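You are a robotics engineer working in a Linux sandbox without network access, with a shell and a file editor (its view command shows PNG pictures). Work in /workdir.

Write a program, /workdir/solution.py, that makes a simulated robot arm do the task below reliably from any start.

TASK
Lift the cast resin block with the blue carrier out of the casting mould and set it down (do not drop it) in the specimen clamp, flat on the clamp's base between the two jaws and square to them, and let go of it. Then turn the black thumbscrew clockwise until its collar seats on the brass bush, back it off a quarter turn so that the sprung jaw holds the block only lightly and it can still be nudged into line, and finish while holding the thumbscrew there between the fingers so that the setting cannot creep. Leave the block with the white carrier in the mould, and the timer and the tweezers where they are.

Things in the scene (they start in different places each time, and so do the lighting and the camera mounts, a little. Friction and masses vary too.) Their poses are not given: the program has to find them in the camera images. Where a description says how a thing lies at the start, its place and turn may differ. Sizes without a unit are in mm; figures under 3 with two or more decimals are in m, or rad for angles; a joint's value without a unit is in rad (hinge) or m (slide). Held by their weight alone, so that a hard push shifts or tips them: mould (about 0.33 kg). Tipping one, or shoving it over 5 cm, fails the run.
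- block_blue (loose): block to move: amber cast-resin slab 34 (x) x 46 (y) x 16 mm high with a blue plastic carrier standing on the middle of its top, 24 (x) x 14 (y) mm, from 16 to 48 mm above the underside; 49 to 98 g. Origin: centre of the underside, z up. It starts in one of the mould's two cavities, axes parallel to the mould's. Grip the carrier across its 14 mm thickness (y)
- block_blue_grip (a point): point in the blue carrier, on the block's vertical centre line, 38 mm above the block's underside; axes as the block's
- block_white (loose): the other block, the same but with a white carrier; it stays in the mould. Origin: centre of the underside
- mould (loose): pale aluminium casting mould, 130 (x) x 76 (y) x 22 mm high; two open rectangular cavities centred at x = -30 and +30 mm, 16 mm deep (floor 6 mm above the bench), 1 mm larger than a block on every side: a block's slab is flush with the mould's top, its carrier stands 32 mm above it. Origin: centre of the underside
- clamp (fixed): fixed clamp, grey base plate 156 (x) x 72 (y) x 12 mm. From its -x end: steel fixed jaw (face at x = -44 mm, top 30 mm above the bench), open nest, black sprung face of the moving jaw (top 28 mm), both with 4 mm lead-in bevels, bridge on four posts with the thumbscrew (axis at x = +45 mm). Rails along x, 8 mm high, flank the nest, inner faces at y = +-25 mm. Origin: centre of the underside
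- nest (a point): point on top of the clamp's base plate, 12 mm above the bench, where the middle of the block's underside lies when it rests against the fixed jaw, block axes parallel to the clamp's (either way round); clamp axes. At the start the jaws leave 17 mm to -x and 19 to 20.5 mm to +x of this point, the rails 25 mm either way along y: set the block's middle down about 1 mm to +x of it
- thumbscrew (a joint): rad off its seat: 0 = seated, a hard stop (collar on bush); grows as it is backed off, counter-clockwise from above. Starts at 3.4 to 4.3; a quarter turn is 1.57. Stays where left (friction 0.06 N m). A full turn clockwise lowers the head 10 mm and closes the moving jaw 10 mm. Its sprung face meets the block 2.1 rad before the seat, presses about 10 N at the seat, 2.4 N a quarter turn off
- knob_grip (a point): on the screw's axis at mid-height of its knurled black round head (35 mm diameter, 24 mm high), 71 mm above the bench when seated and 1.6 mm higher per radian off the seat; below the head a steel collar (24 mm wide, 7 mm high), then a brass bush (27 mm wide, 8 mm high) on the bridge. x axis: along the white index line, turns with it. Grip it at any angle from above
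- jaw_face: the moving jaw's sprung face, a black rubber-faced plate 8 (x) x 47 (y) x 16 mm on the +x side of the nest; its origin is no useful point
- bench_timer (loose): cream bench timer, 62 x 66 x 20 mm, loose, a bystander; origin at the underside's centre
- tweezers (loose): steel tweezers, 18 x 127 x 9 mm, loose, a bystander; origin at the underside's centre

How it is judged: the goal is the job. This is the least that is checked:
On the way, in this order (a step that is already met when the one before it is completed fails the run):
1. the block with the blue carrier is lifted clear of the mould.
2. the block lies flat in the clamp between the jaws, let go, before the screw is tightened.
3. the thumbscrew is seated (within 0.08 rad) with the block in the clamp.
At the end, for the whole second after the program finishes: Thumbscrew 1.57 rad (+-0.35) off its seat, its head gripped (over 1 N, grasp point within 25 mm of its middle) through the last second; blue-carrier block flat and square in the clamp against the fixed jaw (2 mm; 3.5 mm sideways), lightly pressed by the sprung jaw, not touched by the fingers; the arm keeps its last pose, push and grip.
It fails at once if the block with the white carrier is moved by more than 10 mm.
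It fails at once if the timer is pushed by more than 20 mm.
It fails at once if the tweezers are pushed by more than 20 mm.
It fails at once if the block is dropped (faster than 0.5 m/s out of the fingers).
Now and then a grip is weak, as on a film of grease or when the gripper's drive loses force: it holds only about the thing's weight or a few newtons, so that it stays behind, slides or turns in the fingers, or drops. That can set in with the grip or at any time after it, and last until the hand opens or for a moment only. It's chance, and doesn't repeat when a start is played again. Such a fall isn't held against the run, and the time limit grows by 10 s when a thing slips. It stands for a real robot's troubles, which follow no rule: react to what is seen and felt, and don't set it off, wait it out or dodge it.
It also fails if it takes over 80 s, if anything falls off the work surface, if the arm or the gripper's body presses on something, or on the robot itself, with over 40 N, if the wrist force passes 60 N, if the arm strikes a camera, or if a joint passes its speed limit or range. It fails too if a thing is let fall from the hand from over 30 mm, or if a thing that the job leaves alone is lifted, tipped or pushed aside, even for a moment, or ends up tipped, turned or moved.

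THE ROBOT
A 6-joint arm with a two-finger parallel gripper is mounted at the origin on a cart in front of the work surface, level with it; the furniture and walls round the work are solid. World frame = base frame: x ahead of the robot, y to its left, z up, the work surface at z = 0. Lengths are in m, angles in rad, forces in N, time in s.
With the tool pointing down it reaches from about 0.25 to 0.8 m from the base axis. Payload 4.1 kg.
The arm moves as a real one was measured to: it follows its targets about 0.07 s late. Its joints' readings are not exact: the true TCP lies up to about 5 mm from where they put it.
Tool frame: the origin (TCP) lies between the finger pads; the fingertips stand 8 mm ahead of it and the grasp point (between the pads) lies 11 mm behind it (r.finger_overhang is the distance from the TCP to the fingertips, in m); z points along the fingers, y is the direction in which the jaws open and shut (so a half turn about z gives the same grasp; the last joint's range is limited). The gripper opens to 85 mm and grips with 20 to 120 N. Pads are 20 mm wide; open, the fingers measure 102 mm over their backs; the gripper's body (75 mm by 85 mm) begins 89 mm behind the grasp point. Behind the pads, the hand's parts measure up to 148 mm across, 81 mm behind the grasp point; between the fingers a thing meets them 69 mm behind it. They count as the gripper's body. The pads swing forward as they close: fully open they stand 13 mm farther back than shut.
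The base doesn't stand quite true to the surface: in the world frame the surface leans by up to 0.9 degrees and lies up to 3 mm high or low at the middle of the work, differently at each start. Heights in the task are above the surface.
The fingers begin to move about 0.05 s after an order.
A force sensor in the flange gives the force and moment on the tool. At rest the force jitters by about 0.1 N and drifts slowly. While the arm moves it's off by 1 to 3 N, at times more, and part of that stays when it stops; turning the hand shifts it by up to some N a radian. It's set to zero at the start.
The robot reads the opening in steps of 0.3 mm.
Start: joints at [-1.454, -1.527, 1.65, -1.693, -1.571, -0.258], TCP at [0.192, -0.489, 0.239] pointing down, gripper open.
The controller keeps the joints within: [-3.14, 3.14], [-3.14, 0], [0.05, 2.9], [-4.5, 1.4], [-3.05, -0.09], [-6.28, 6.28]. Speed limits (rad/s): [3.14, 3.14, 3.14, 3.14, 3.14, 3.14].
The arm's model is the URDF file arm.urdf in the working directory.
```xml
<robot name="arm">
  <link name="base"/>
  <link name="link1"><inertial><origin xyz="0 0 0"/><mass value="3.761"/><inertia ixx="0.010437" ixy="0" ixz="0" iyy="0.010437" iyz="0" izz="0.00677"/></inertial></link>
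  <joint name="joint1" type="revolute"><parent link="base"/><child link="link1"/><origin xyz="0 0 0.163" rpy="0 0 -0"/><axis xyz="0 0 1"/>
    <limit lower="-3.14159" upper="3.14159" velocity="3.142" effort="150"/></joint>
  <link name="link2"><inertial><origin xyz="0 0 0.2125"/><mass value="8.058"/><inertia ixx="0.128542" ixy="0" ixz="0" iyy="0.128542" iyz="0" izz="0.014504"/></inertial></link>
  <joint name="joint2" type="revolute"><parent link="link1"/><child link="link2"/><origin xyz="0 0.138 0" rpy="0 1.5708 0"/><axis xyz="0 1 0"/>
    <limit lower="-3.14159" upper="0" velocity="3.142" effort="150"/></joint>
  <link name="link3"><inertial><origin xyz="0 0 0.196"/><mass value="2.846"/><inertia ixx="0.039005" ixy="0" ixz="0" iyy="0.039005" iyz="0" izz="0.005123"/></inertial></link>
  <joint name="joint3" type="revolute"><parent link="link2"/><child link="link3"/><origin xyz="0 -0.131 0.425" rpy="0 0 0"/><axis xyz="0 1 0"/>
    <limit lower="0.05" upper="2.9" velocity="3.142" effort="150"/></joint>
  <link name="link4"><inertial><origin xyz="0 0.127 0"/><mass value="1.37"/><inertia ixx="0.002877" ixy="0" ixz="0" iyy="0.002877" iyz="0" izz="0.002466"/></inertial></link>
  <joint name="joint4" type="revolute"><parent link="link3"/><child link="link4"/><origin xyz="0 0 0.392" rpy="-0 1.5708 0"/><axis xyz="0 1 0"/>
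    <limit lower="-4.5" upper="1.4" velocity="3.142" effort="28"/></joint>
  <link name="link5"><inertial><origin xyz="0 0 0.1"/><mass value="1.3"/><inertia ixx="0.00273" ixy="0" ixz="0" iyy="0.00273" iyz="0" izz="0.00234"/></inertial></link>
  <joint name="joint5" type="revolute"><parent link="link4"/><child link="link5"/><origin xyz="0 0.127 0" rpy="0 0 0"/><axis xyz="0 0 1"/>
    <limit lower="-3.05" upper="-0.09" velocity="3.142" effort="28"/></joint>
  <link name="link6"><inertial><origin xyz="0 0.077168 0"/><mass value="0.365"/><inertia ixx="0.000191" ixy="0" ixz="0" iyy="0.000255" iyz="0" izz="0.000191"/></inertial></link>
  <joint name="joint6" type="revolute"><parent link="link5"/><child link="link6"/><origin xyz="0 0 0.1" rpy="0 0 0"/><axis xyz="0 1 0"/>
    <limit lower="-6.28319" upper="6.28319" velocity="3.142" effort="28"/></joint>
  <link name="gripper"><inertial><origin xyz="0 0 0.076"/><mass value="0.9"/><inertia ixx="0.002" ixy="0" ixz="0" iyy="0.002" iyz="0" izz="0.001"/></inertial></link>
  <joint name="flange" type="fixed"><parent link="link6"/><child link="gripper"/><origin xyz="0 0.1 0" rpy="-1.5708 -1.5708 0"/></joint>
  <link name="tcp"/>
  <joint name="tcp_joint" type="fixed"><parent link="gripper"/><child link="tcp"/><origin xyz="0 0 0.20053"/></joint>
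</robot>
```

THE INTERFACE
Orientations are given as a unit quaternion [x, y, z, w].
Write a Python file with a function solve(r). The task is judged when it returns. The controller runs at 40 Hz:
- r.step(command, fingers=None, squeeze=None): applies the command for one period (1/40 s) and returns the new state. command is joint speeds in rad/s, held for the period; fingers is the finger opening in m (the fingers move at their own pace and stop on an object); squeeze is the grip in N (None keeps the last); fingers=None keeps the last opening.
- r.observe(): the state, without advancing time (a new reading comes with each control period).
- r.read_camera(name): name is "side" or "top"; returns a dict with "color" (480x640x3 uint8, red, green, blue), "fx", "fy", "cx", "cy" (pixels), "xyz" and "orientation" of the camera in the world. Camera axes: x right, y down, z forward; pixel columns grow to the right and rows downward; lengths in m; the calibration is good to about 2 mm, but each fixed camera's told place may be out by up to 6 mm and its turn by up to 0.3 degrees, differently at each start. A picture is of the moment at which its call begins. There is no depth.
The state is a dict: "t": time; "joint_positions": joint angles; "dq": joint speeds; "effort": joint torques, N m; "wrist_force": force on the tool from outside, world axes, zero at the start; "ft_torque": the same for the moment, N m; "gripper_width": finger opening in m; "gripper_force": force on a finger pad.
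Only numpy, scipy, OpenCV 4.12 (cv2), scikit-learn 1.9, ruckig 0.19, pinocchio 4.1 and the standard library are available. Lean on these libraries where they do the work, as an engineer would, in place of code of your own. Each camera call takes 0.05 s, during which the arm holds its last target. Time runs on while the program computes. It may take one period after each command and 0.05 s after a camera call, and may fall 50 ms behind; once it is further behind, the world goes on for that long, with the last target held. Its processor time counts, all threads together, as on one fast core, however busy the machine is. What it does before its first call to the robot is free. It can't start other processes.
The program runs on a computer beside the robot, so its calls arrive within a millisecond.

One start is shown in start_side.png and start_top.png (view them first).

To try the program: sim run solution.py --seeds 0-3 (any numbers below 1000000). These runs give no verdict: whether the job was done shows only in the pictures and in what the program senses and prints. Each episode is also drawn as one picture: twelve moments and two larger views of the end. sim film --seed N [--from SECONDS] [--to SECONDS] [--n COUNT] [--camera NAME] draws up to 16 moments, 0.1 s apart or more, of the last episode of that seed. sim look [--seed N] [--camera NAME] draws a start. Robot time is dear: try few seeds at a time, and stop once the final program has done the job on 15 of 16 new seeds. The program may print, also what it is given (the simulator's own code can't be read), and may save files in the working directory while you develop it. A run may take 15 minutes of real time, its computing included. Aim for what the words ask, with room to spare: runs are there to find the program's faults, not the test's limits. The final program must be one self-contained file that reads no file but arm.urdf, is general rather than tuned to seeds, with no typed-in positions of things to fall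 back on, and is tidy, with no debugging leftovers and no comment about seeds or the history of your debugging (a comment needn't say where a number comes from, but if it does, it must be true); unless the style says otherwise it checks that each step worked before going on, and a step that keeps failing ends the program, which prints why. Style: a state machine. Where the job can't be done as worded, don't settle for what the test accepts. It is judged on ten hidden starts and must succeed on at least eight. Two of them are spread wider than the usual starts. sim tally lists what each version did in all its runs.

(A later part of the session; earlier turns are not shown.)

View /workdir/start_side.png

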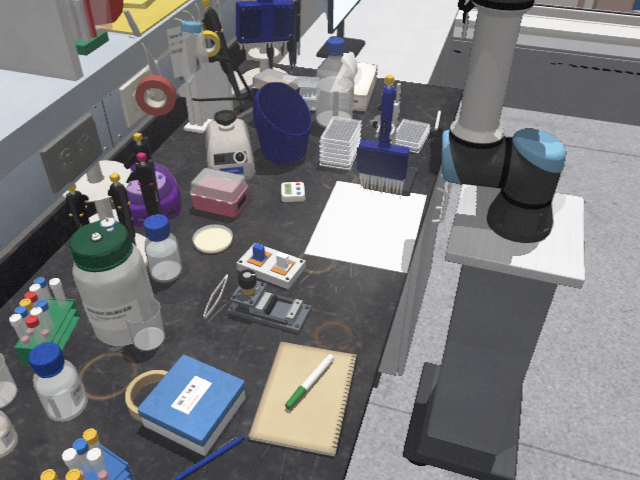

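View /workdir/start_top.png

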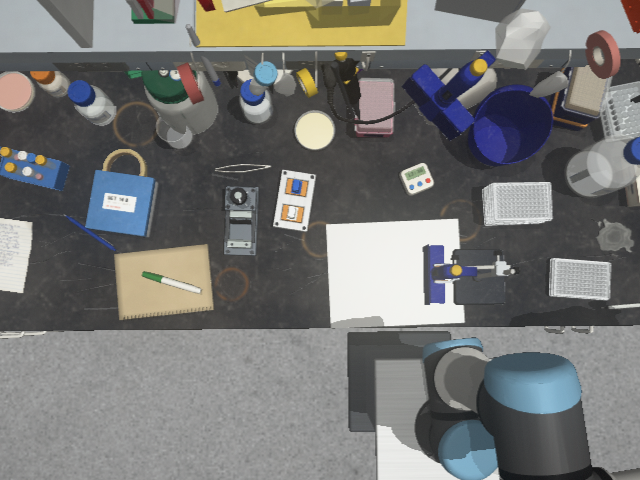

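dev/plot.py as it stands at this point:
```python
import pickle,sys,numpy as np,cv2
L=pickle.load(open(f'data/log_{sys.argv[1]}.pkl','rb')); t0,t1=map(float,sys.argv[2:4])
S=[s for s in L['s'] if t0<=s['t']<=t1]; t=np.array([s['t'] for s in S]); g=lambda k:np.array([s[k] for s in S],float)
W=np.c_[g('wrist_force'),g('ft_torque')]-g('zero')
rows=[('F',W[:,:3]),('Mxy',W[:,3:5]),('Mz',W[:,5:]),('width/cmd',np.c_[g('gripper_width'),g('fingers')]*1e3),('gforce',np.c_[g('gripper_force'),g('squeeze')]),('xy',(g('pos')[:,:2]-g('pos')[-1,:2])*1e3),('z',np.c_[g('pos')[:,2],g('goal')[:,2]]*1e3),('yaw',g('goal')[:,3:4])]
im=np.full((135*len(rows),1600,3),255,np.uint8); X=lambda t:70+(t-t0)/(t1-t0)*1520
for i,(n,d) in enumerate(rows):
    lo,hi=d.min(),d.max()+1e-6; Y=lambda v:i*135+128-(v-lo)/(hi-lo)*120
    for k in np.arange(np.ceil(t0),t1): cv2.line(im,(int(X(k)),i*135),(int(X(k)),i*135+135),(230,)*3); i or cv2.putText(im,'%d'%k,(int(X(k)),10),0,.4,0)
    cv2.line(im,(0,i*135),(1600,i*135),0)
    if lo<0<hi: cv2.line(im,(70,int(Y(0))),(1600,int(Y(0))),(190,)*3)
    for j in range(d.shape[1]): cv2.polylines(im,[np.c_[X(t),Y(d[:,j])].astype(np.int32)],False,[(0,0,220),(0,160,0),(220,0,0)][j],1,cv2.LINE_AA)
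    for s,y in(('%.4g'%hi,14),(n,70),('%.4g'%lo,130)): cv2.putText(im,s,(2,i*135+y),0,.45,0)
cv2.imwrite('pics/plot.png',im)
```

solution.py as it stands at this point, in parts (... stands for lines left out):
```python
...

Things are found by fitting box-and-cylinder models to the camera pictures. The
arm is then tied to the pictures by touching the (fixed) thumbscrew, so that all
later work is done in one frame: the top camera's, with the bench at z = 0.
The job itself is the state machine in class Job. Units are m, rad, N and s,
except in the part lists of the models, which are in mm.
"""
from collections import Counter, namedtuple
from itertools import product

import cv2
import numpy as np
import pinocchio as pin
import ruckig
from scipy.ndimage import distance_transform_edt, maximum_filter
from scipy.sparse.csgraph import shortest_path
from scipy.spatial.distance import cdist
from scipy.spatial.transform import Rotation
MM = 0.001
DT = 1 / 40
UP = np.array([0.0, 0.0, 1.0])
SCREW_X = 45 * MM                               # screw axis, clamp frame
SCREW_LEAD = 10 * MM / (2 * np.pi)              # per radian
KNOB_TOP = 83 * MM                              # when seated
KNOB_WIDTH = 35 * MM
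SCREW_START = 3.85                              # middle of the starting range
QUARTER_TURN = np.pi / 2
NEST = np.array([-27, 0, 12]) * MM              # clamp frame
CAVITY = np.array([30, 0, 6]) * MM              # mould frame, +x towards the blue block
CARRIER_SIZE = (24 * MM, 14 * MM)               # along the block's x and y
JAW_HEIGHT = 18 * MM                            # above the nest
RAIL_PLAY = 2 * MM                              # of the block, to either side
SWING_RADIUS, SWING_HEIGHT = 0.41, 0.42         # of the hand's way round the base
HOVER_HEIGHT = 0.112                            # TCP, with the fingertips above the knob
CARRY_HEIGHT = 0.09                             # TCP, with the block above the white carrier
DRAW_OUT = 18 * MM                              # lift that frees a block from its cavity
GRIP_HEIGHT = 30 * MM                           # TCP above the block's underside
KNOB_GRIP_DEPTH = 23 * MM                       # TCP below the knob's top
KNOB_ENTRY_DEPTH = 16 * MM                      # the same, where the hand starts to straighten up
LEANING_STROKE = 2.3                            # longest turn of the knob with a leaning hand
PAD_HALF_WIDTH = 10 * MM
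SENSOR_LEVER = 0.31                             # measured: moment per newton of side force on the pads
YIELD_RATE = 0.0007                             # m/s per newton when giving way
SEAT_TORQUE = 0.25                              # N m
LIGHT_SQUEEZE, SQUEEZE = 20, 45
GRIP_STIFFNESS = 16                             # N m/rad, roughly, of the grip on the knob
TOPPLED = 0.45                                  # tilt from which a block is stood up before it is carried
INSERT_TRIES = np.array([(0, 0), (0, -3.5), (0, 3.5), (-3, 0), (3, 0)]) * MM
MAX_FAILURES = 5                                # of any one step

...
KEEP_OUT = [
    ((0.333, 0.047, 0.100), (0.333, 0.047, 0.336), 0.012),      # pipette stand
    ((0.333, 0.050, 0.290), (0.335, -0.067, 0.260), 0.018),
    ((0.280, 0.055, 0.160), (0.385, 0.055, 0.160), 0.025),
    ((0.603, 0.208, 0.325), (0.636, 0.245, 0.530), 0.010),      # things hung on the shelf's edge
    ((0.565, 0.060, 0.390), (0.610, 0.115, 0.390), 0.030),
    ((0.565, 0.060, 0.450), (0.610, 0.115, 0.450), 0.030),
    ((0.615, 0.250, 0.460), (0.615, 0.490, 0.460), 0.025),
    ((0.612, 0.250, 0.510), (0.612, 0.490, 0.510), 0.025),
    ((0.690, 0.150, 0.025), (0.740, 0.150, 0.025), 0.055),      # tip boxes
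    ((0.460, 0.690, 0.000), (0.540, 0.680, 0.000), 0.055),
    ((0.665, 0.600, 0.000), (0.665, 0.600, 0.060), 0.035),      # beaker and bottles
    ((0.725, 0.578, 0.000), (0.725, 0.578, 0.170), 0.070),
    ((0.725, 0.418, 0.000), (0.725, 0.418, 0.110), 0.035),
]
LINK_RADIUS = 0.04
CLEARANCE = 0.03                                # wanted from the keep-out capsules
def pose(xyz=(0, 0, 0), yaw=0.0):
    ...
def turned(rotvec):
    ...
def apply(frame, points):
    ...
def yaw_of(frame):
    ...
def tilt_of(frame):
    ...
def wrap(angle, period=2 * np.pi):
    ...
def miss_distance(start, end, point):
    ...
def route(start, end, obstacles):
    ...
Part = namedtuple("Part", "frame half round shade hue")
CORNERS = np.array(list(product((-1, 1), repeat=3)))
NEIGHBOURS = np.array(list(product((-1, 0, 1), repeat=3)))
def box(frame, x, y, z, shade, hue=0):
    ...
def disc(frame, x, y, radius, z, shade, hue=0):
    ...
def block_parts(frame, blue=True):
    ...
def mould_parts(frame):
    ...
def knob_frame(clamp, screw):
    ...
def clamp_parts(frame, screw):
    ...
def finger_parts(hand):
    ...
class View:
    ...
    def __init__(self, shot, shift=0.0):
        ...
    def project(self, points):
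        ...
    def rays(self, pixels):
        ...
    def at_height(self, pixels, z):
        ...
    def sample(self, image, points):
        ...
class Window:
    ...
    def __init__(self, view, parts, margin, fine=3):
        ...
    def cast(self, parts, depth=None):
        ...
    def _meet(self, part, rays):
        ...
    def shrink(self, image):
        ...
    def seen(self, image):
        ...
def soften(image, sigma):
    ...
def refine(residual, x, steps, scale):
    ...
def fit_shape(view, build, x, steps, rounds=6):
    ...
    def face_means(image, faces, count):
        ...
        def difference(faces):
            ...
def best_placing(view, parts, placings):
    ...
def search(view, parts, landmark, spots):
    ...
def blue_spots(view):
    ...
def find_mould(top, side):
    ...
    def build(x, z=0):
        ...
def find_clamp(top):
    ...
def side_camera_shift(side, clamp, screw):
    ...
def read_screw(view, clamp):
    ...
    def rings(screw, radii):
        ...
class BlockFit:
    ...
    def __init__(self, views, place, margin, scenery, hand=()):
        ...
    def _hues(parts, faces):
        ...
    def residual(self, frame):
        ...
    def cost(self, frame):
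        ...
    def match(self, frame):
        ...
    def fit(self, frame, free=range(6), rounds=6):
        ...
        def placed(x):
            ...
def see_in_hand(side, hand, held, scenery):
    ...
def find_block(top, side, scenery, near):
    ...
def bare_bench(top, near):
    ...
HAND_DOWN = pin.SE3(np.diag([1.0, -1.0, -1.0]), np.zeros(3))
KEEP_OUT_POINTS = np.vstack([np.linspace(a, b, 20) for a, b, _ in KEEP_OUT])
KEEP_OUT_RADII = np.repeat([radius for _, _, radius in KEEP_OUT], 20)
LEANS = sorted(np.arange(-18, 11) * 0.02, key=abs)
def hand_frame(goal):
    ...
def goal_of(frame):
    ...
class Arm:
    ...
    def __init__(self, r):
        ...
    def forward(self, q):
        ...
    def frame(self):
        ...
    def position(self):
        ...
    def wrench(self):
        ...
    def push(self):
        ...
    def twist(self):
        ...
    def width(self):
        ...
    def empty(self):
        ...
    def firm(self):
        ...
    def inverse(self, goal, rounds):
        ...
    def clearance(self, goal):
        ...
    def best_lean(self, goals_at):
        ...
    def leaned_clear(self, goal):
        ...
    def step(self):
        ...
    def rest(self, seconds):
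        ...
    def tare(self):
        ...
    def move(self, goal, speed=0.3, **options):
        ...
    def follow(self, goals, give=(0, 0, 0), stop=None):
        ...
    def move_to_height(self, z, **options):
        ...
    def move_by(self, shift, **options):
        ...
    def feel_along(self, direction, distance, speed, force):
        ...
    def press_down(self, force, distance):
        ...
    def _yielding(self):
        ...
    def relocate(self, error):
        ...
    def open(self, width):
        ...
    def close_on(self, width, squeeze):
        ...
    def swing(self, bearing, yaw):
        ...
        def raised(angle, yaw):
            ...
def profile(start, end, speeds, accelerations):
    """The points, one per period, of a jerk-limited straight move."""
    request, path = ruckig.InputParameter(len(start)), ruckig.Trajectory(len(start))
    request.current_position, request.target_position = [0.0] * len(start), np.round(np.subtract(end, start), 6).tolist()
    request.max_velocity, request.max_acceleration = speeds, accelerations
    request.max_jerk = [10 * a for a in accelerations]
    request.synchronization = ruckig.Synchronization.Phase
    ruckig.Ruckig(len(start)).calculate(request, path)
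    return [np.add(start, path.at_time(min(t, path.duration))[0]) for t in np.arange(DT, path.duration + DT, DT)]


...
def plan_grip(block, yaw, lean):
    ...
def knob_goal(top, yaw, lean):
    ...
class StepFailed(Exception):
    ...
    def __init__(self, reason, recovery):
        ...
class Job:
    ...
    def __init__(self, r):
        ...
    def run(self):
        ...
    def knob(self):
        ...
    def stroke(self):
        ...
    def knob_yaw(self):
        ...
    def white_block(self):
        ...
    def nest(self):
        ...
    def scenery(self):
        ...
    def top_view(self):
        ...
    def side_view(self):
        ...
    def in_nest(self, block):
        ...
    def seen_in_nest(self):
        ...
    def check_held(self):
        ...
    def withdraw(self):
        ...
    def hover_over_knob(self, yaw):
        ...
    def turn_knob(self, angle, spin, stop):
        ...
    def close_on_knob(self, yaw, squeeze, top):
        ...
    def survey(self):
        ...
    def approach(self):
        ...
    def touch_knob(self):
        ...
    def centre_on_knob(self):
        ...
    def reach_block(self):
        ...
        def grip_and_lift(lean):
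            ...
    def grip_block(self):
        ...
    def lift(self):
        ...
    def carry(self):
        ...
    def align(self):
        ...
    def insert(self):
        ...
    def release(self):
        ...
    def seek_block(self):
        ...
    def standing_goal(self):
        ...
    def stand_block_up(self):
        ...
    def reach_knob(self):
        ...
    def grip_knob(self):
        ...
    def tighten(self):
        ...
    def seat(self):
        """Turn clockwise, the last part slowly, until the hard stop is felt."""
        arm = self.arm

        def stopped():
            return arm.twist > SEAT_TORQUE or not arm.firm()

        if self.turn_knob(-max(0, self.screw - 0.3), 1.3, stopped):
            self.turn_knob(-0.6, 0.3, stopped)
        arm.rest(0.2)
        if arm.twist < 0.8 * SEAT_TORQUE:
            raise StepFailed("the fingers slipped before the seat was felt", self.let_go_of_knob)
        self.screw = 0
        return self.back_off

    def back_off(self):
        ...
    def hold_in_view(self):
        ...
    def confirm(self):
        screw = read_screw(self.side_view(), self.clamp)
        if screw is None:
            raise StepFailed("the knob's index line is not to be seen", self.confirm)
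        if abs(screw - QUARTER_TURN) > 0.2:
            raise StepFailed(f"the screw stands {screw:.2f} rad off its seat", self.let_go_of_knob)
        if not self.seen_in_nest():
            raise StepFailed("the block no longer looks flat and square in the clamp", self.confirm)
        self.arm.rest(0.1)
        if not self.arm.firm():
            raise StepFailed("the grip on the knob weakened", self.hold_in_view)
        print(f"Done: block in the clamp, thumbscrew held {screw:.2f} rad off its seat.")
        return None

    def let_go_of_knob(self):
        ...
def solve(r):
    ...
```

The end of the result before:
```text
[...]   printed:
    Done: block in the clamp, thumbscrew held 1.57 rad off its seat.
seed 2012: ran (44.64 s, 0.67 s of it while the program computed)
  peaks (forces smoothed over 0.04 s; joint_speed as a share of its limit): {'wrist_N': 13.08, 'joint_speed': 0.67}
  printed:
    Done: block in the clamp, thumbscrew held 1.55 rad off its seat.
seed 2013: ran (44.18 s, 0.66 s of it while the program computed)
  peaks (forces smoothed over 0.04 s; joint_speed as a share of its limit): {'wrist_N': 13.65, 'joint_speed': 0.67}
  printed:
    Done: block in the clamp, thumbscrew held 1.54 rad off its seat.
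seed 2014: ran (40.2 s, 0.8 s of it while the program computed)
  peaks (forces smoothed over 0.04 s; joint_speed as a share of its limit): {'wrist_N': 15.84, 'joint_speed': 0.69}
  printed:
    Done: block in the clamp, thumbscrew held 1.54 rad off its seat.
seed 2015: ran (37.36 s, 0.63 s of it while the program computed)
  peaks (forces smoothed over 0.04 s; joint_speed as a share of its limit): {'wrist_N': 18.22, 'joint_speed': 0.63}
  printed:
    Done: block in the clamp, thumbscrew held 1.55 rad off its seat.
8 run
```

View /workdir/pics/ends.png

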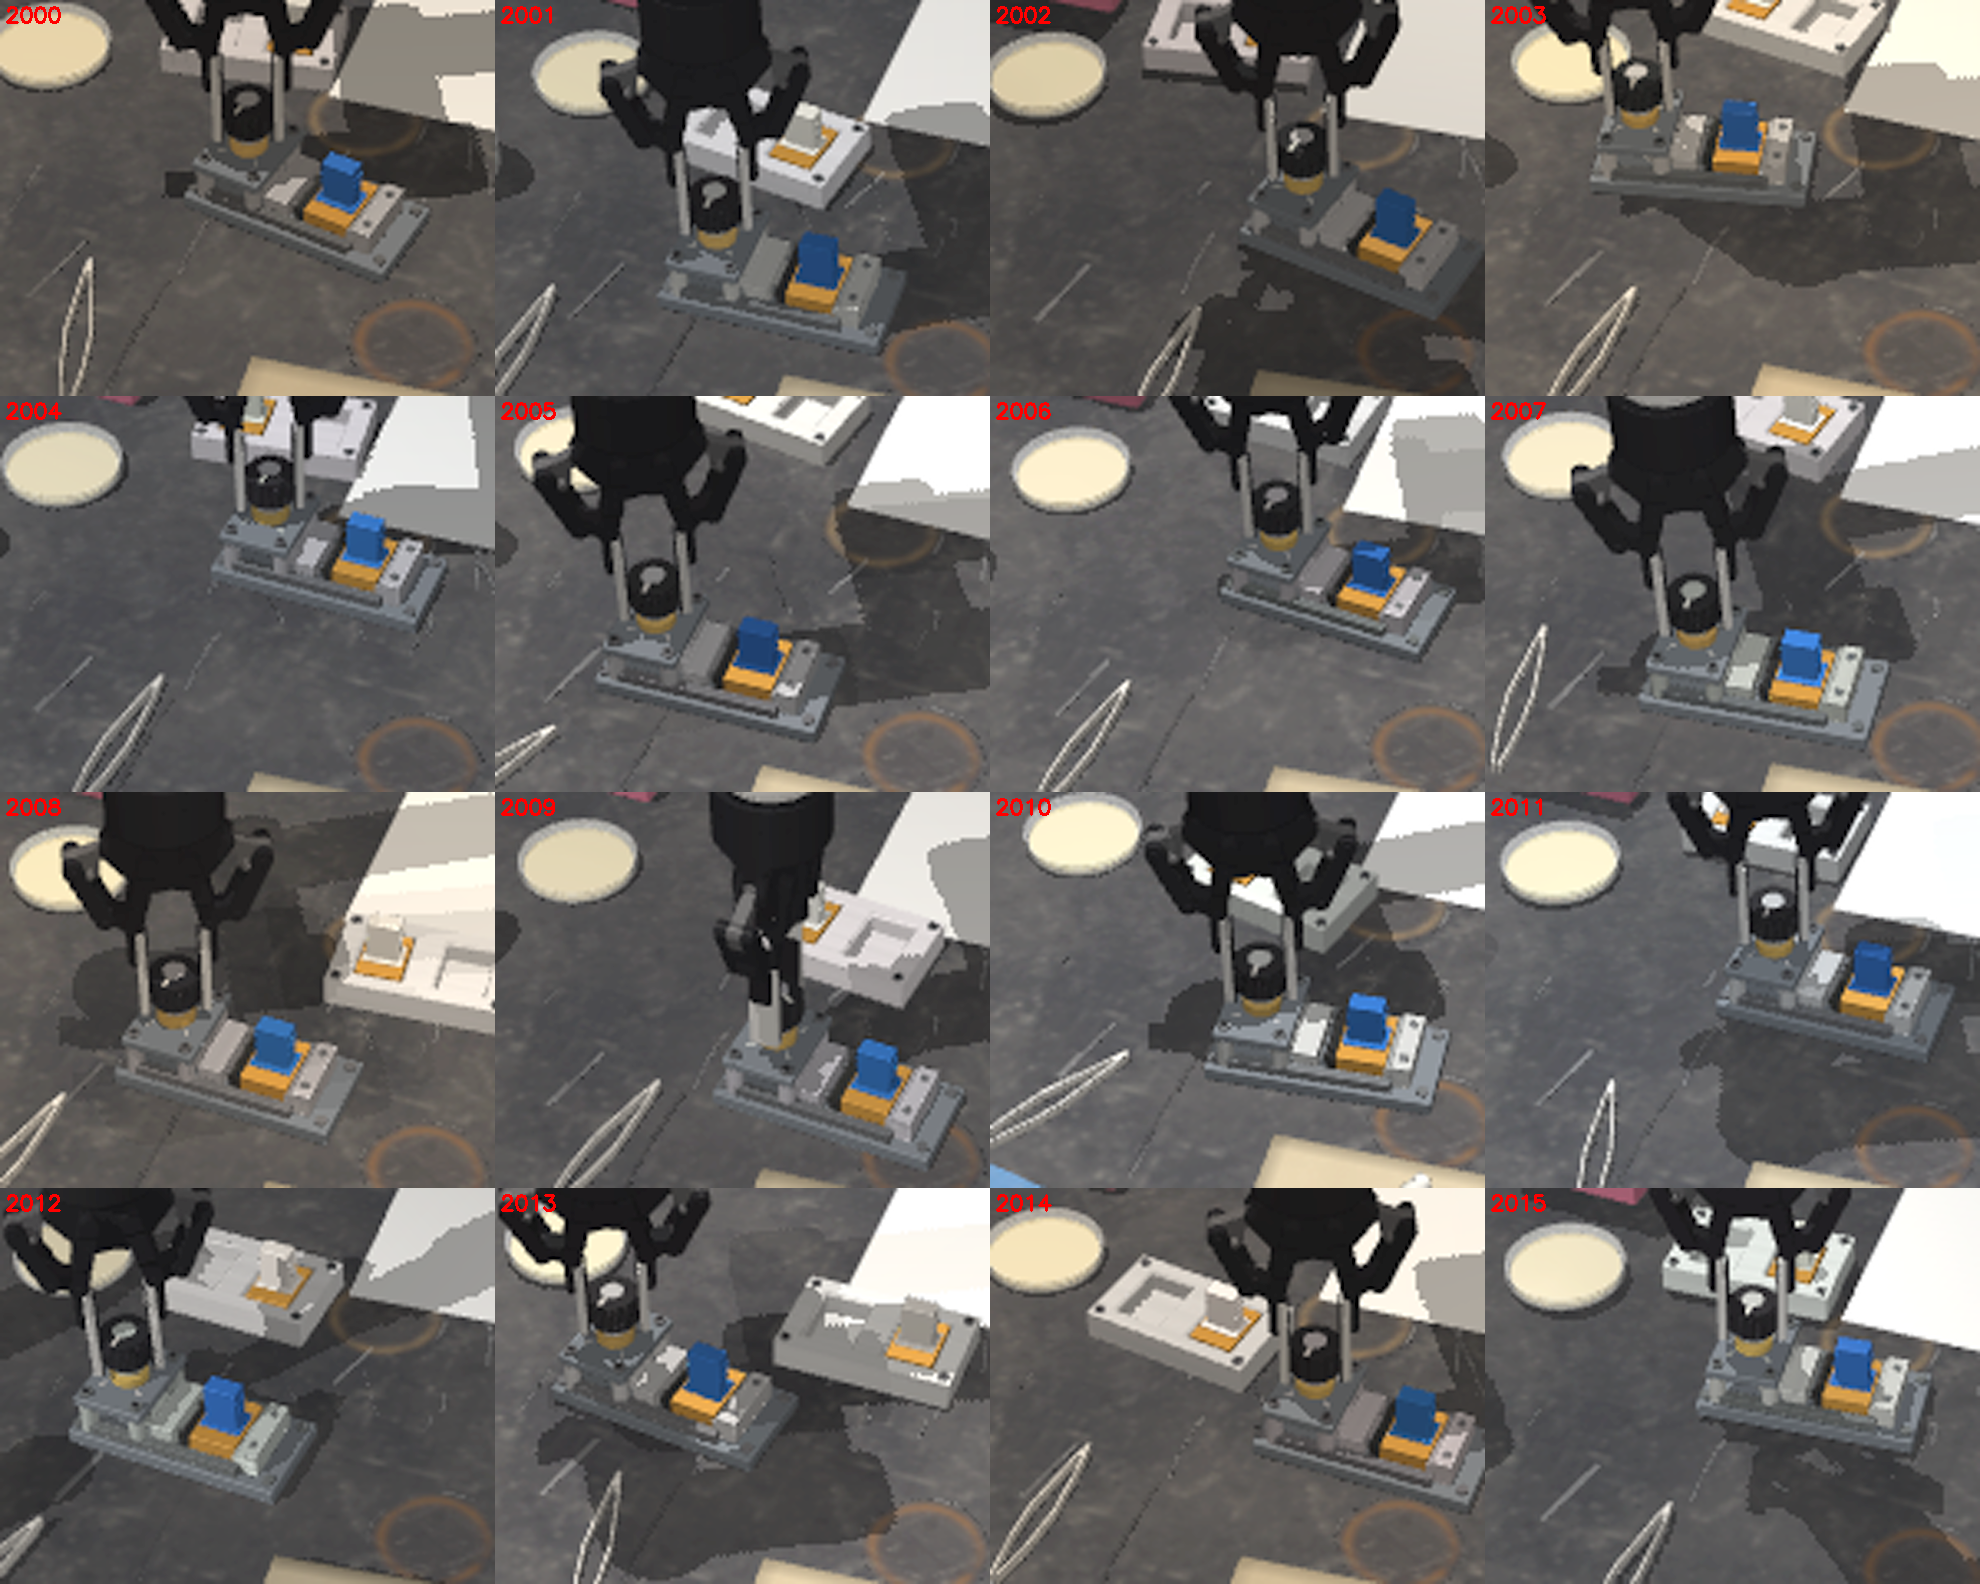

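```bash
cd /workdir; sim film --seed 2009 --from 27.5 --to 34 --n 12 --camera side; cat dev/p1_vision.py dev/p2_arm.py dev/p3_job.py dev/wrap.py > dev/run.py; sim run dev/run.py --seeds 2009
```

```text
picture: /workdir/pics/part_1_2009.png
seed 2009: ran (35.84 s, 0.69 s of it while the program computed)
  peaks (forces smoothed over 0.04 s; joint_speed as a share of its limit): {'wrist_N': 16.19, 'joint_speed': 0.67}
  printed:
       0.00 > survey
       0.00 search [0.23 0.24 0.74]
       0.00 ring 4.5 129.991 6.2762
       0.00 ring 4.75 132.168 6.7585
       0.00 search [0.47 0.82]
       0.00 [0.4314 0.4545 0.0895] -0.045 4.0555 [0.409  0.3138 0.0055] 3.0551
       0.00 > approach
       5.22 knob lean 0.0
       5.22 > touch_knob
       6.87 > centre_on_knob
       10.49 closed 0.0339 19.7231 [ 0.8072 -0.4366  1.1427] [0.435  0.4559 0.0677]
       14.02 closed 0.0339 19.8567 [ 0.3138 -0.257  -0.0936] [0.4364 0.4524 0.0677]
       14.02 offset [ 0.005  -0.0021  0.0025]
       14.19 > reach_block
       14.19 grip [ 0.409   0.3138  0.0355 -0.0865  0.      0.    ] 0.0365
       17.47 > grip_block
       18.37 closed 0.0115 46.1475 [ 0.216  -0.118   2.0097] [0.4091 0.3138 0.0358]
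       18.37 > lift
       19.39 > carry
       20.34 > align
       20.44 swing -0.0747 0.9089
       20.44 held [ 1.7503  0.     -0.8776] [0. 0. 0.]
       20.94 > insert
       22.82 down True [0.4666 0.3755 0.3801] [0.0272 0.0929 8.8166]
       23.59 rail [0.0415 1.7526 1.8801]
       24.49 down [-0.0006 -0.5191  0.202 ] [0.3834 0.7339 3.609 ]
       24.49 > release
       26.57 match 0.9759
       26.57 in nest [-0.307   0.0284  0.0049] 0.0257 -0.0306
       26.57 > reach_knob
       28.17 > grip_knob
       29.44 closed 0.0326 46.0293 [ 0.2638 -0.6567  2.0797] [0.4315 0.4545 0.0669]
       29.44 > seat
       32.07 seat 2.8763 4.0555 [ 6.5445  0.6423 -0.3038  0.203   0.0727  0.2422]
       32.07 > back_off
       33.79 > confirm
       33.89 ring 2.0 90.9134 81.9681
    33.9 s, confirm: the knob's index line is not to be seen; going to confirm
       33.89 > confirm
       34.04 ring 2.0 91.2643 83.5352
    34.0 s, confirm: the knob's index line is not to be seen; going to confirm
       34.04 > confirm
       34.19 ring 2.0 94.1452 82.5905
    34.2 s, confirm: the knob's index line is not to be seen; going to confirm
       34.19 > confirm
       34.34 ring 2.0 90.9453 81.7812
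    34.3 s, confirm: the knob's index line is not to be seen; going to confirm
       34.34 > confirm
       34.49 ring 2.0 93.9219 81.6328
    34.5 s, confirm: the knob's index line is not to be seen; giving up
    log 692080
seed 2009 drawn, picture: /workdir/pics/film_42_2009.png
1 run
```

```bash
cd /workdir; python3 dev/plot.py 692080 24 34; python3 - <<'E'
import pickle,glob,numpy as np
np.set_printoptions(suppress=True,precision=3,linewidth=200)
for f in sorted(glob.glob('data/log_*.pkl')):
    L=pickle.load(open(f,'rb')); ts=[t for t,a in L['msg'] if isinstance(a[0],str) and a[0]=='seat']
    if not ts: continue
    S=[s for s in L['s'] if s['t']<=ts[0]][-22:]
    print(f[-10:-4],np.array([s['ft_torque'][2]-s['zero'][5] for s in S]))
E
```

View /workdir/pics/plot.png

```text
358234 [0.085 0.069 0.082 0.088 0.108 0.106 0.1   0.112 0.107 0.108 0.129 0.124 0.195 0.33  0.459 0.559 0.617 0.644 0.652 0.675 0.671 0.672]
588578 [0.107 0.106 0.096 0.111 0.131 0.117 0.125 0.136 0.143 0.143 0.146 0.152 0.248 0.383 0.492 0.602 0.657 0.692 0.706 0.714 0.716 0.716]
595001 [-0.022 -0.011  0.005 -0.015 -0.005  0.006  0.006  0.023  0.028  0.035  0.048  0.053  0.186  0.303  0.438  0.542  0.597  0.617  0.636  0.638  0.637  0.637]
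624551 [0.095 0.096 0.088 0.106 0.113 0.113 0.119 0.121 0.129 0.135 0.136 0.15  0.197 0.348 0.498 0.603 0.667 0.678 0.702 0.705 0.711 0.714]
692080 [0.202 0.207 0.214 0.224 0.215 0.227 0.22  0.221 0.226 0.232 0.23  0.231 0.224 0.251 0.218 0.217 0.23  0.237 0.23  0.239 0.233 0.242]
727718 [-0.242 -0.253 -0.236 -0.237 -0.238 -0.231 -0.232 -0.23  -0.219 -0.141  0.01   0.148  0.289  0.411  0.512  0.533  0.569  0.614  0.656  0.688  0.704  0.742]
729469 [0.135 0.136 0.143 0.155 0.157 0.134 0.153 0.163 0.165 0.162 0.169 0.166 0.186 0.27  0.397 0.495 0.554 0.587 0.597 0.614 0.607 0.607]
738037 [0.045 0.069 0.066 0.072 0.076 0.086 0.093 0.086 0.108 0.104 0.103 0.109 0.167 0.317 0.425 0.529 0.571 0.597 0.614 0.62  0.626 0.621]
760861 [0.083 0.101 0.095 0.098 0.098 0.094 0.099 0.107 0.109 0.12  0.128 0.124 0.226 0.356 0.481 0.575 0.635 0.659 0.67  0.679 0.683 0.69 ]
911661 [0.091 0.096 0.088 0.093 0.097 0.096 0.089 0.096 0.102 0.103 0.114 0.117 0.229 0.369 0.494 0.582 0.633 0.663 0.678 0.687 0.689 0.692]
```

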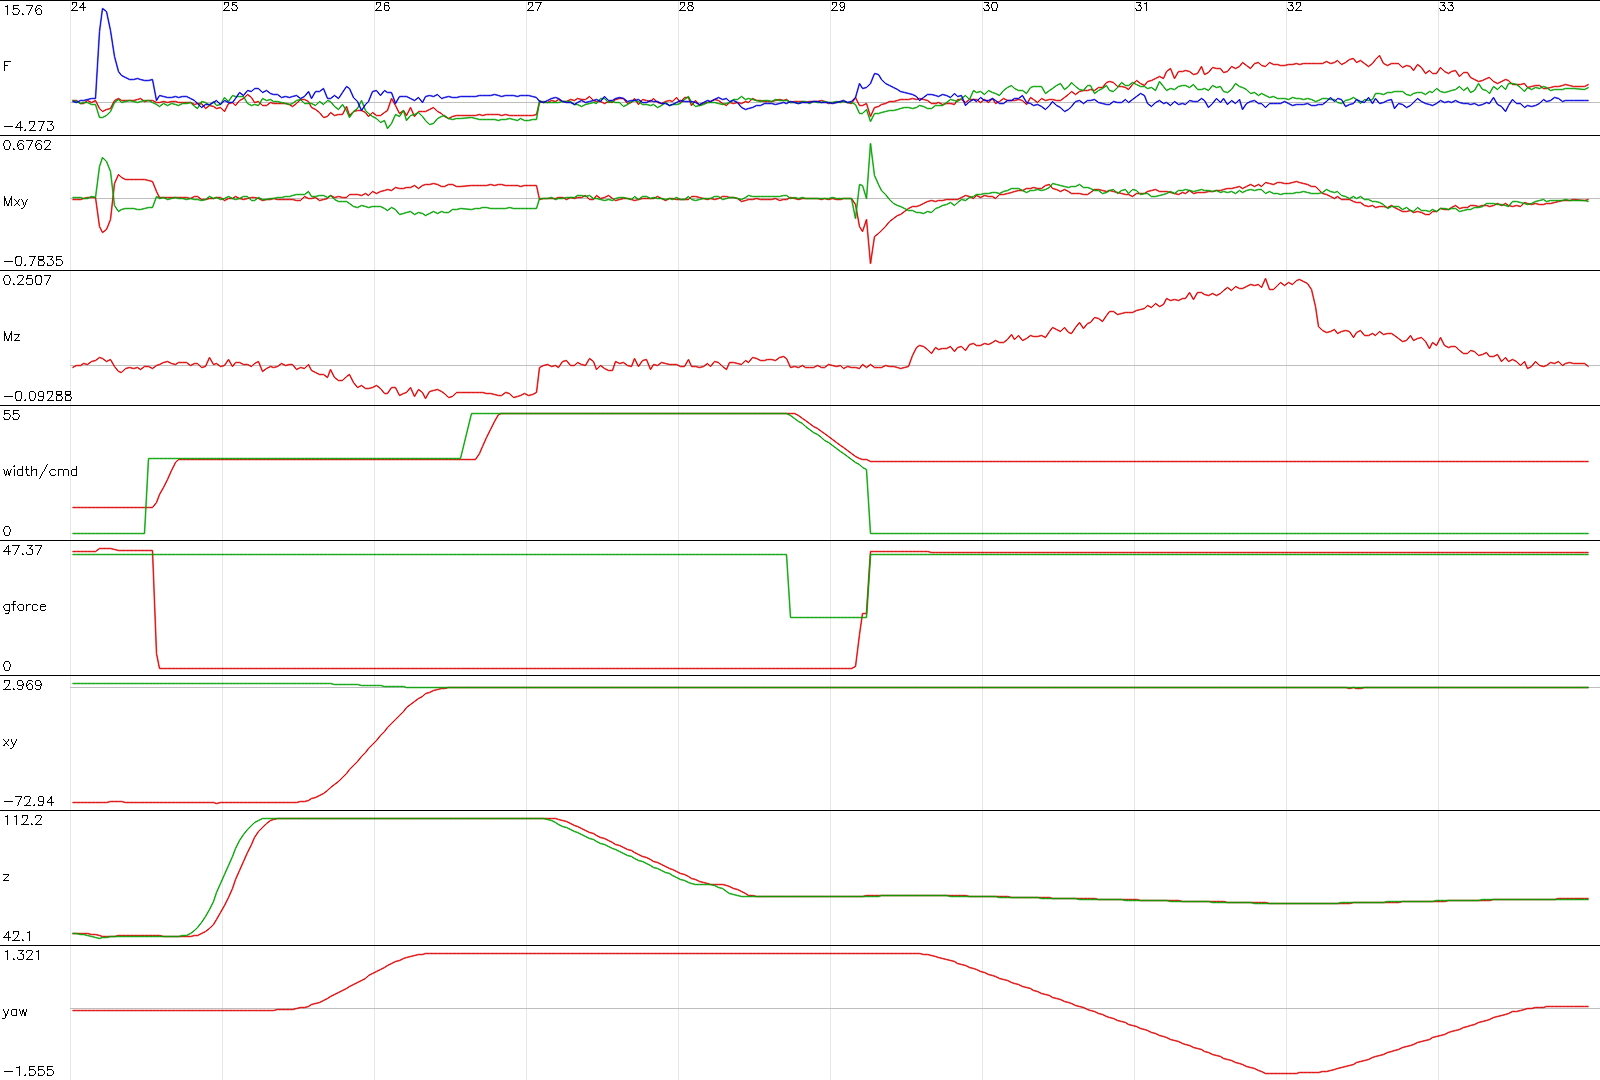

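```bash
cd /workdir; python3 - <<'E'
s=open('solution.py').read()
def rep(a,b):
    global s
    assert s.count(a)==1,a
    s=s.replace(a,b)
rep("import Counter, namedtuple","import Counter, deque, namedtuple")
rep("SEAT_TORQUE = 0.25                              # N m","SEAT_TORQUE = 0.25                              # N m of sudden rise that marks the seat")
rep('''until the hard stop is felt."""
        arm = self.arm

        def stopped():
            return arm.twist > SEAT_TORQUE or not arm.firm()
''','''until the hard stop is felt.

        The torque reading drifts as the hand turns, so only a sudden rise counts.
        """
        arm = self.arm
        recent = deque([arm.twist], maxlen=round(0.3 / DT))

        def stopped():
            recent.append(arm.twist)
            return arm.twist - recent[0] > SEAT_TORQUE or not arm.firm()
''')
rep("if arm.twist < 0.8 * SEAT_TORQUE:","if arm.twist - recent[0] < 0.8 * SEAT_TORQUE:")
rep('''is not to be seen", self.confirm)''','''is not to be seen", self.hold_in_view)''')
rep('''    request.current_position, request.target_position = [0.0] * len(start), np.round(np.subtract(end, start), 6).tolist()''','''    request.current_position = [0.0] * len(start)
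    request.target_position = np.round(np.subtract(end, start), 6).tolist()''')
open('solution.py','w').write(s)
E
sim run solution.py --seeds 2009,3000-3006 | grep -v drawn
```

```text
seed 2009: ran (37.25 s, 0.45 s of it while the program computed)
  peaks (forces smoothed over 0.04 s; joint_speed as a share of its limit): {'wrist_N': 16.36, 'joint_speed': 0.67}
  printed:
    Done: block in the clamp, thumbscrew held 1.51 rad off its seat.
seed 3000: ran (36.98 s, 0.93 s of it while the program computed)
  peaks (forces smoothed over 0.04 s; joint_speed as a share of its limit): {'wrist_N': 14.09, 'joint_speed': 0.67}
  printed:
    Done: block in the clamp, thumbscrew held 1.63 rad off its seat.
seed 3001: ran (37.18 s, 0.7 s of it while the program computed)
  peaks (forces smoothed over 0.04 s; joint_speed as a share of its limit): {'wrist_N': 12.82, 'joint_speed': 0.66}
  printed:
    Done: block in the clamp, thumbscrew held 1.56 rad off its seat.
seed 3002: ran (37.03 s, 0.81 s of it while the program computed)
  peaks (forces smoothed over 0.04 s; joint_speed as a share of its limit): {'wrist_N': 13.0, 'joint_speed': 0.63}
  printed:
    Done: block in the clamp, thumbscrew held 1.58 rad off its seat.
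seed 3003: ran (37.39 s, 0.67 s of it while the program computed)
  peaks (forces smoothed over 0.04 s; joint_speed as a share of its limit): {'wrist_N': 13.56, 'joint_speed': 0.64}
  printed:
    20.1 s, align: the block slid 6 mm in the fingers; allowing for it
    Done: block in the clamp, thumbscrew held 1.58 rad off its seat.
seed 3004: ran (42.59 s, 0.79 s of it while the program computed)
  peaks (forces smoothed over 0.04 s; joint_speed as a share of its limit): {'wrist_N': 12.93, 'joint_speed': 0.66}
  printed:
    Done: block in the clamp, thumbscrew held 1.59 rad off its seat.
seed 3005: ran (51.1 s, 2.0 s of it while the program computed)
  peaks (forces smoothed over 0.04 s; joint_speed as a share of its limit): {'wrist_N': 13.33, 'joint_speed': 0.64}
  printed:
    28.5 s, release: the block does not look flat and square in the clamp; going to seek_block
    Done: block in the clamp, thumbscrew held 1.53 rad off its seat.
seed 3006: ran (37.3 s, 0.68 s of it while the program computed)
  peaks (forces smoothed over 0.04 s; joint_speed as a share of its limit): {'wrist_N': 13.87, 'joint_speed': 0.63}
  printed:
    Done: block in the clamp, thumbscrew held 1.54 rad off its seat.
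8 run
```

```bash
cd /workdir; f=$(sim film --seed 3005 --from 22 --to 43 --n 16 --camera side | sed 's/picture: //'); cp $f pics/p3005.png; sim run solution.py --seeds 3007-3015 | grep -v drawn; python3 - <<'E'
import cv2,glob,numpy as np
T=[]
for s in range(3000,3016):
    im=cv2.imread(glob.glob(f'pics/film_*_{s}.png')[0]); c=cv2.resize(im[880:1000,790:940],None,fx=3.3,fy=3.3,interpolation=cv2.INTER_CUBIC)
    c=(255*(c/255.)**.7).astype(np.uint8); cv2.putText(c,str(s),(5,22),0,.7,(0,0,255),2); T.append(c)
cv2.imwrite('pics/ends.png',np.vstack([np.hstack(T[i:i+4]) for i in range(0,16,4)]))
E
```

View /workdir/pics/p3005.png

View /workdir/pics/ends.png

```text
seed 3007: ran (37.37 s, 0.59 s of it while the program computed)
  peaks (forces smoothed over 0.04 s; joint_speed as a share of its limit): {'wrist_N': 14.17, 'joint_speed': 0.66}
  printed:
    Done: block in the clamp, thumbscrew held 1.57 rad off its seat.
seed 3008: ran (37.9 s, 0.42 s of it while the program computed)
  peaks (forces smoothed over 0.04 s; joint_speed as a share of its limit): {'wrist_N': 13.34, 'joint_speed': 0.66}
  printed:
    Done: block in the clamp, thumbscrew held 1.54 rad off its seat.
seed 3009: ran (38.21 s, 0.83 s of it while the program computed)
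  peaks (forces smoothed over 0.04 s; joint_speed as a share of its limit): {'wrist_N': 13.04, 'joint_speed': 0.66}
  printed:
    Done: block in the clamp, thumbscrew held 1.55 rad off its seat.
seed 3010: ran (44.62 s, 0.84 s of it while the program computed)
  peaks (forces smoothed over 0.04 s; joint_speed as a share of its limit): {'wrist_N': 13.67, 'joint_speed': 0.71}
  printed:
    Done: block in the clamp, thumbscrew held 1.54 rad off its seat.
seed 3011: ran (39.43 s, 0.92 s of it while the program computed)
  peaks (forces smoothed over 0.04 s; joint_speed as a share of its limit): {'wrist_N': 13.56, 'joint_speed': 0.7}
  printed:
    Done: block in the clamp, thumbscrew held 1.61 rad off its seat.
seed 3012: ran (38.23 s, 0.61 s of it while the program computed)
  peaks (forces smoothed over 0.04 s; joint_speed as a share of its limit): {'wrist_N': 14.32, 'joint_speed': 0.65}
  printed:
    Done: block in the clamp, thumbscrew held 1.57 rad off its seat.
seed 3013: ran (47.79 s, 1.22 s of it while the program computed)
  peaks (forces smoothed over 0.04 s; joint_speed as a share of its limit): {'wrist_N': 21.91, 'joint_speed': 0.71}
  printed:
    18.2 s, lift: the block slipped out of the fingers; going to seek_block
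    Done: block in the clamp, thumbscrew held 1.57 rad off its seat.
seed 3014: ran (39.12 s, 0.89 s of it while the program computed)
  peaks (forces smoothed over 0.04 s; joint_speed as a share of its limit): {'wrist_N': 16.92, 'joint_speed': 0.65}
  printed:
    Done: block in the clamp, thumbscrew held 1.54 rad off its seat.
seed 3015: ran (38.19 s, 0.77 s of it while the program computed)
  peaks (forces smoothed over 0.04 s; joint_speed as a share of its limit): {'wrist_N': 14.4, 'joint_speed': 0.63}
  printed:
    Done: block in the clamp, thumbscrew held 1.58 rad off its seat.
9 run
```

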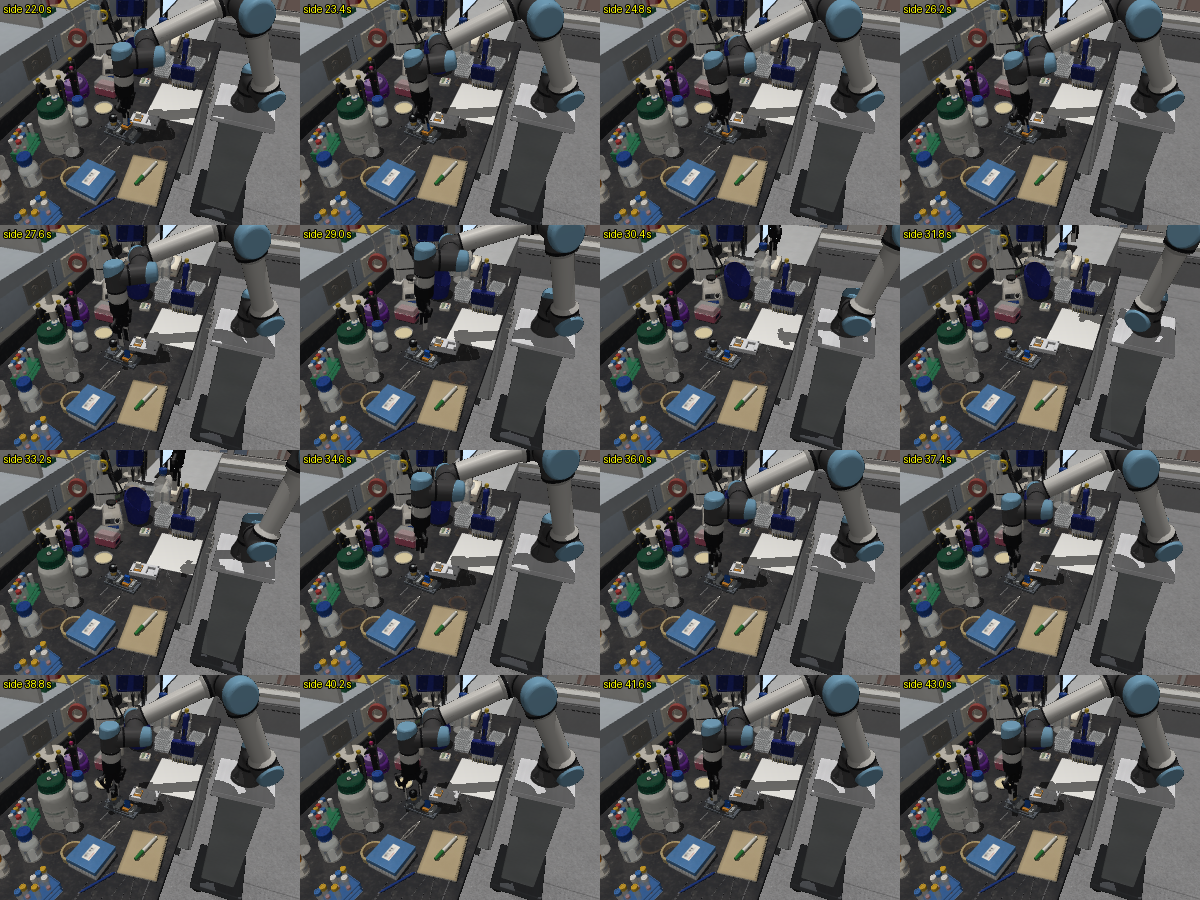

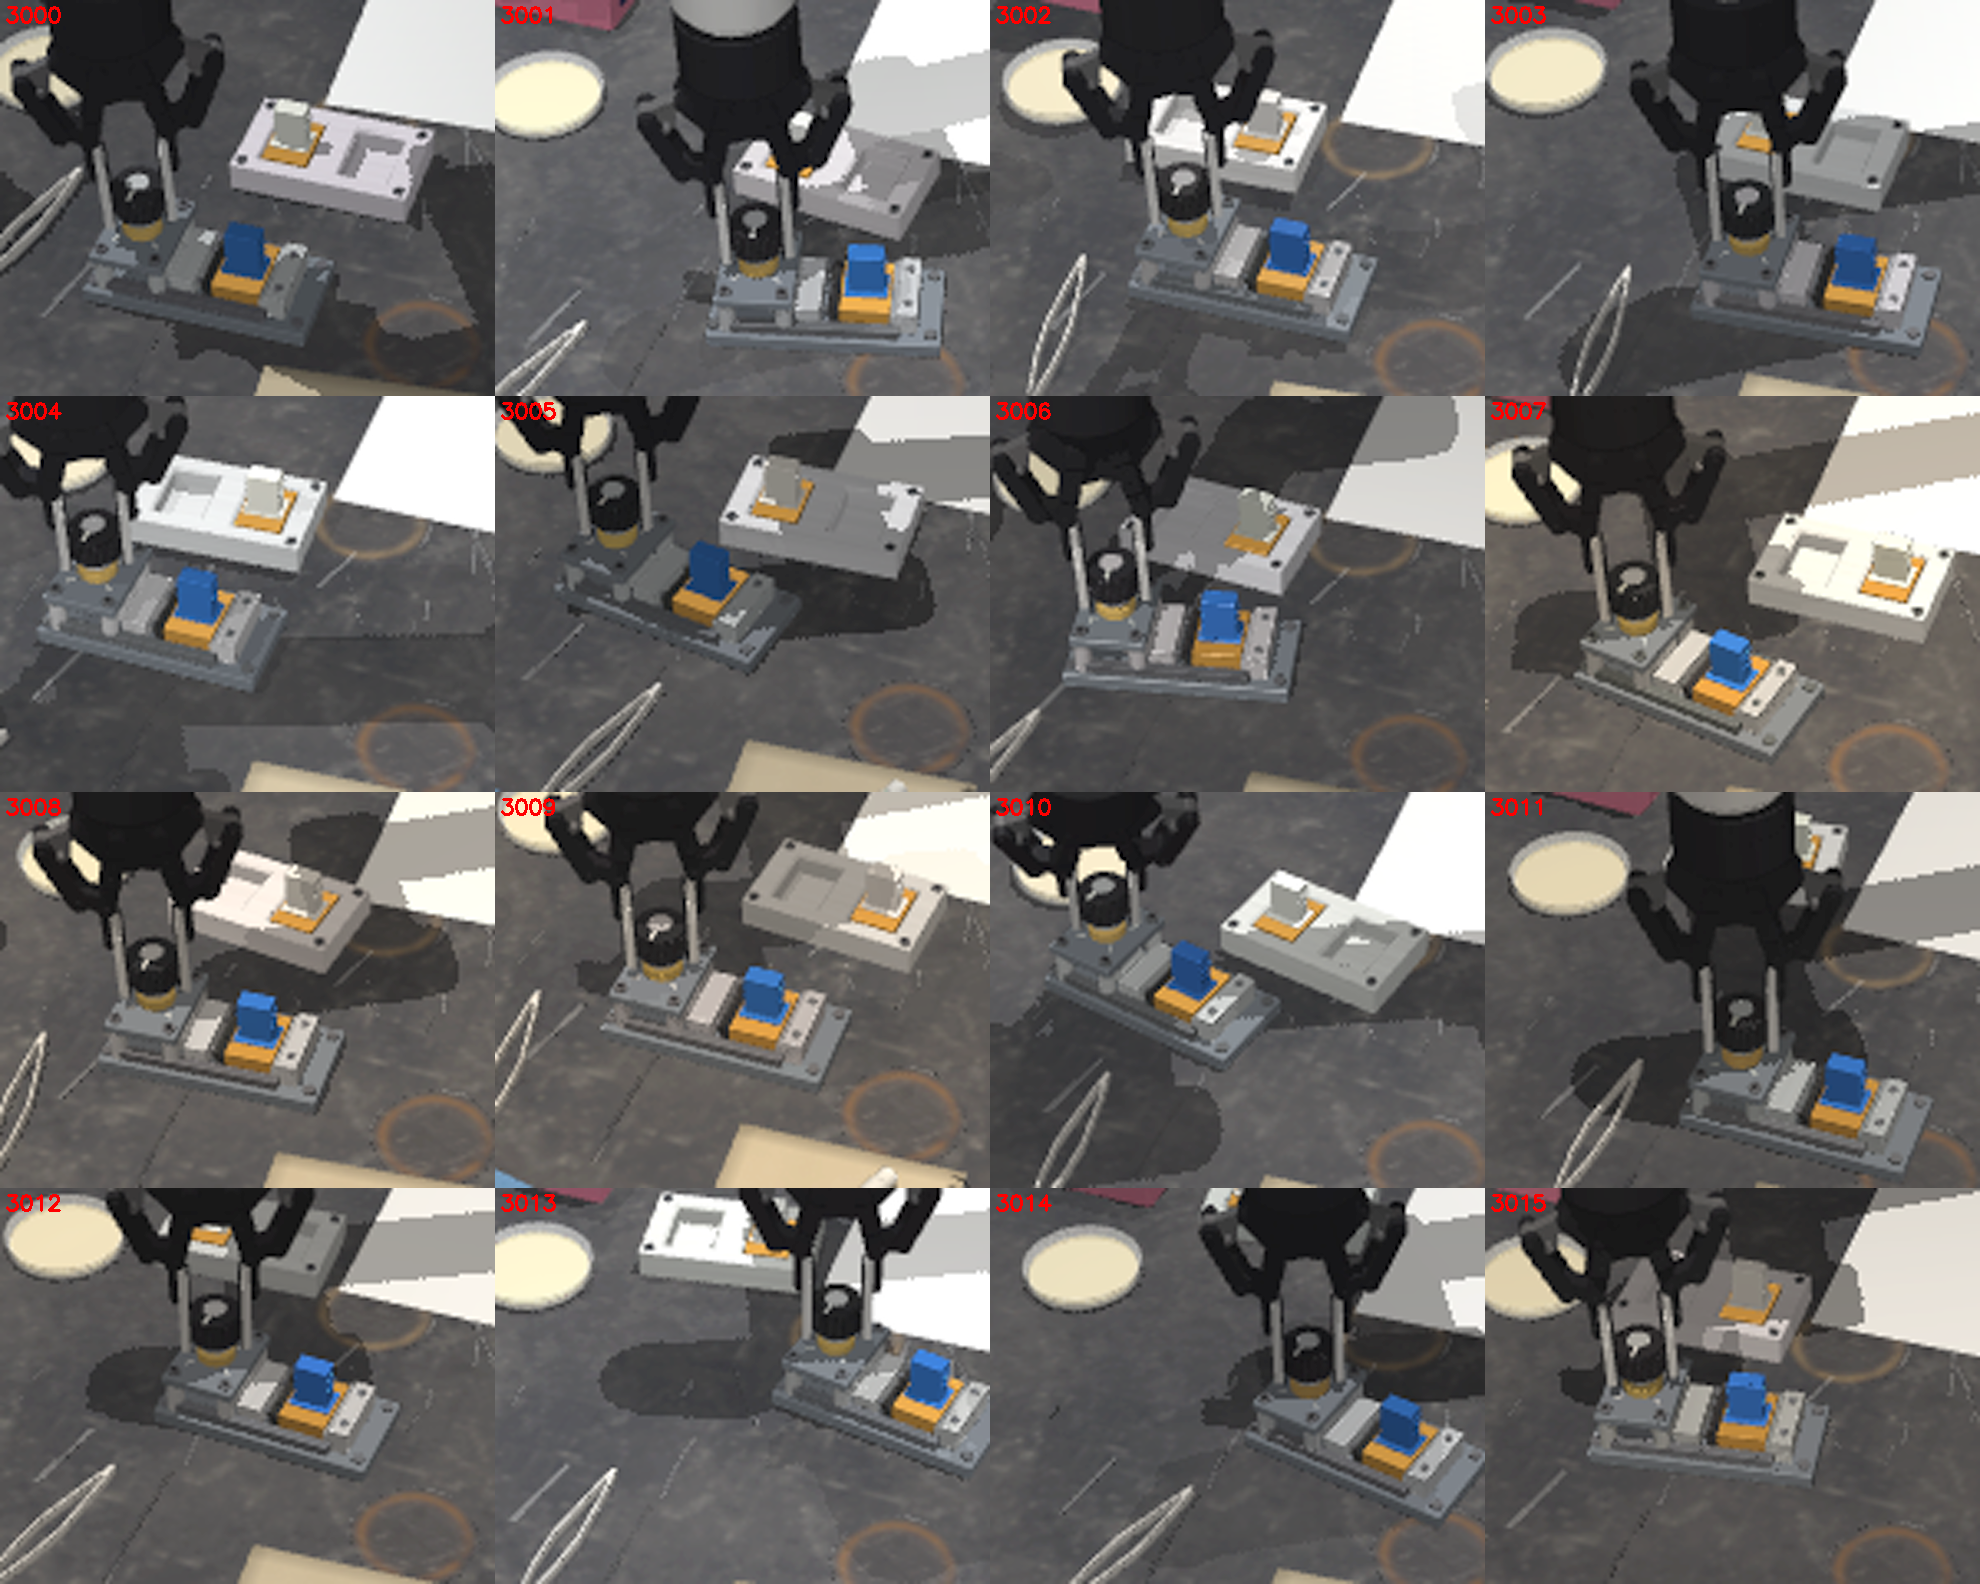

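```bash
cd /workdir; grep -n -i -E 'DBG|seed|pickle|open\("' solution.py; grep -n -E '^(import|from)|urdf' solution.py; sim tally; rm -rf __pycache__
```

```text
9:from collections import Counter, deque, namedtuple
10:from itertools import product
12:import cv2
13:import numpy as np
14:import pinocchio as pin
15:import ruckig
16:from scipy.ndimage import distance_transform_edt, maximum_filter
17:from scipy.sparse.csgraph import shortest_path
18:from scipy.spatial.distance import cdist
19:from scipy.spatial.transform import Rotation
524:        self.model = pin.buildModelFromUrdf("arm.urdf")
version 1, dev/capture.py: 8 runs, on seeds 0-7; peak wrist force 0 N, highest fall 0 mm, largest shift of a thing to be left alone 0 mm
version 2, dev/run.py: 1 runs, on seeds 0; peak wrist force 22 N, highest fall 0 mm, largest shift of a thing to be left alone 0 mm
version 3, dev/run.py: 2 runs, on seeds 3-4; peak wrist force 14 N, highest fall 2 mm, largest shift of a thing to be left alone 0 mm
version 4, dev/run.py: 4 runs, on seeds 4-7; peak wrist force 42 N, highest fall 0 mm, largest shift of a thing to be left alone 0 mm
version 5, dev/run.py: 4 runs, on seeds 5,118,127,133; peak wrist force 18 N, highest fall 0 mm, largest shift of a thing to be left alone 0 mm
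version 6, dev/run.py: 2 runs, on seeds 106,127; peak wrist force 15 N, highest fall 0 mm, largest shift of a thing to be left alone 0 mm
version 7, dev/run_drop.py: 1 runs, on seeds 103; peak wrist force 38 N, highest fall 0 mm, largest shift of a thing to be left alone 1 mm
version 8, dev/run_drop.py: 2 runs, on seeds 103,111; peak wrist force 43 N, highest fall 2 mm, largest shift of a thing to be left alone 1 mm
version 9, dev/run_drop.py: 1 runs, on seeds 103; peak wrist force 21 N, highest fall 2 mm, largest shift of a thing to be left alone 1 mm
version 10, solution.py: 16 runs, on seeds 2000-2015; peak wrist force 23 N, highest fall 0 mm, largest shift of a thing to be left alone 0 mm
version 11, dev/run.py: 1 runs, on seeds 2009; peak wrist force 16 N, highest fall 0 mm, largest shift of a thing to be left alone 0 mm
version 12, solution.py as it stands: 17 runs, on seeds 2009,3000-3015; peak wrist force 22 N, highest fall 0 mm, largest shift of a thing to be left alone 0 mm
```

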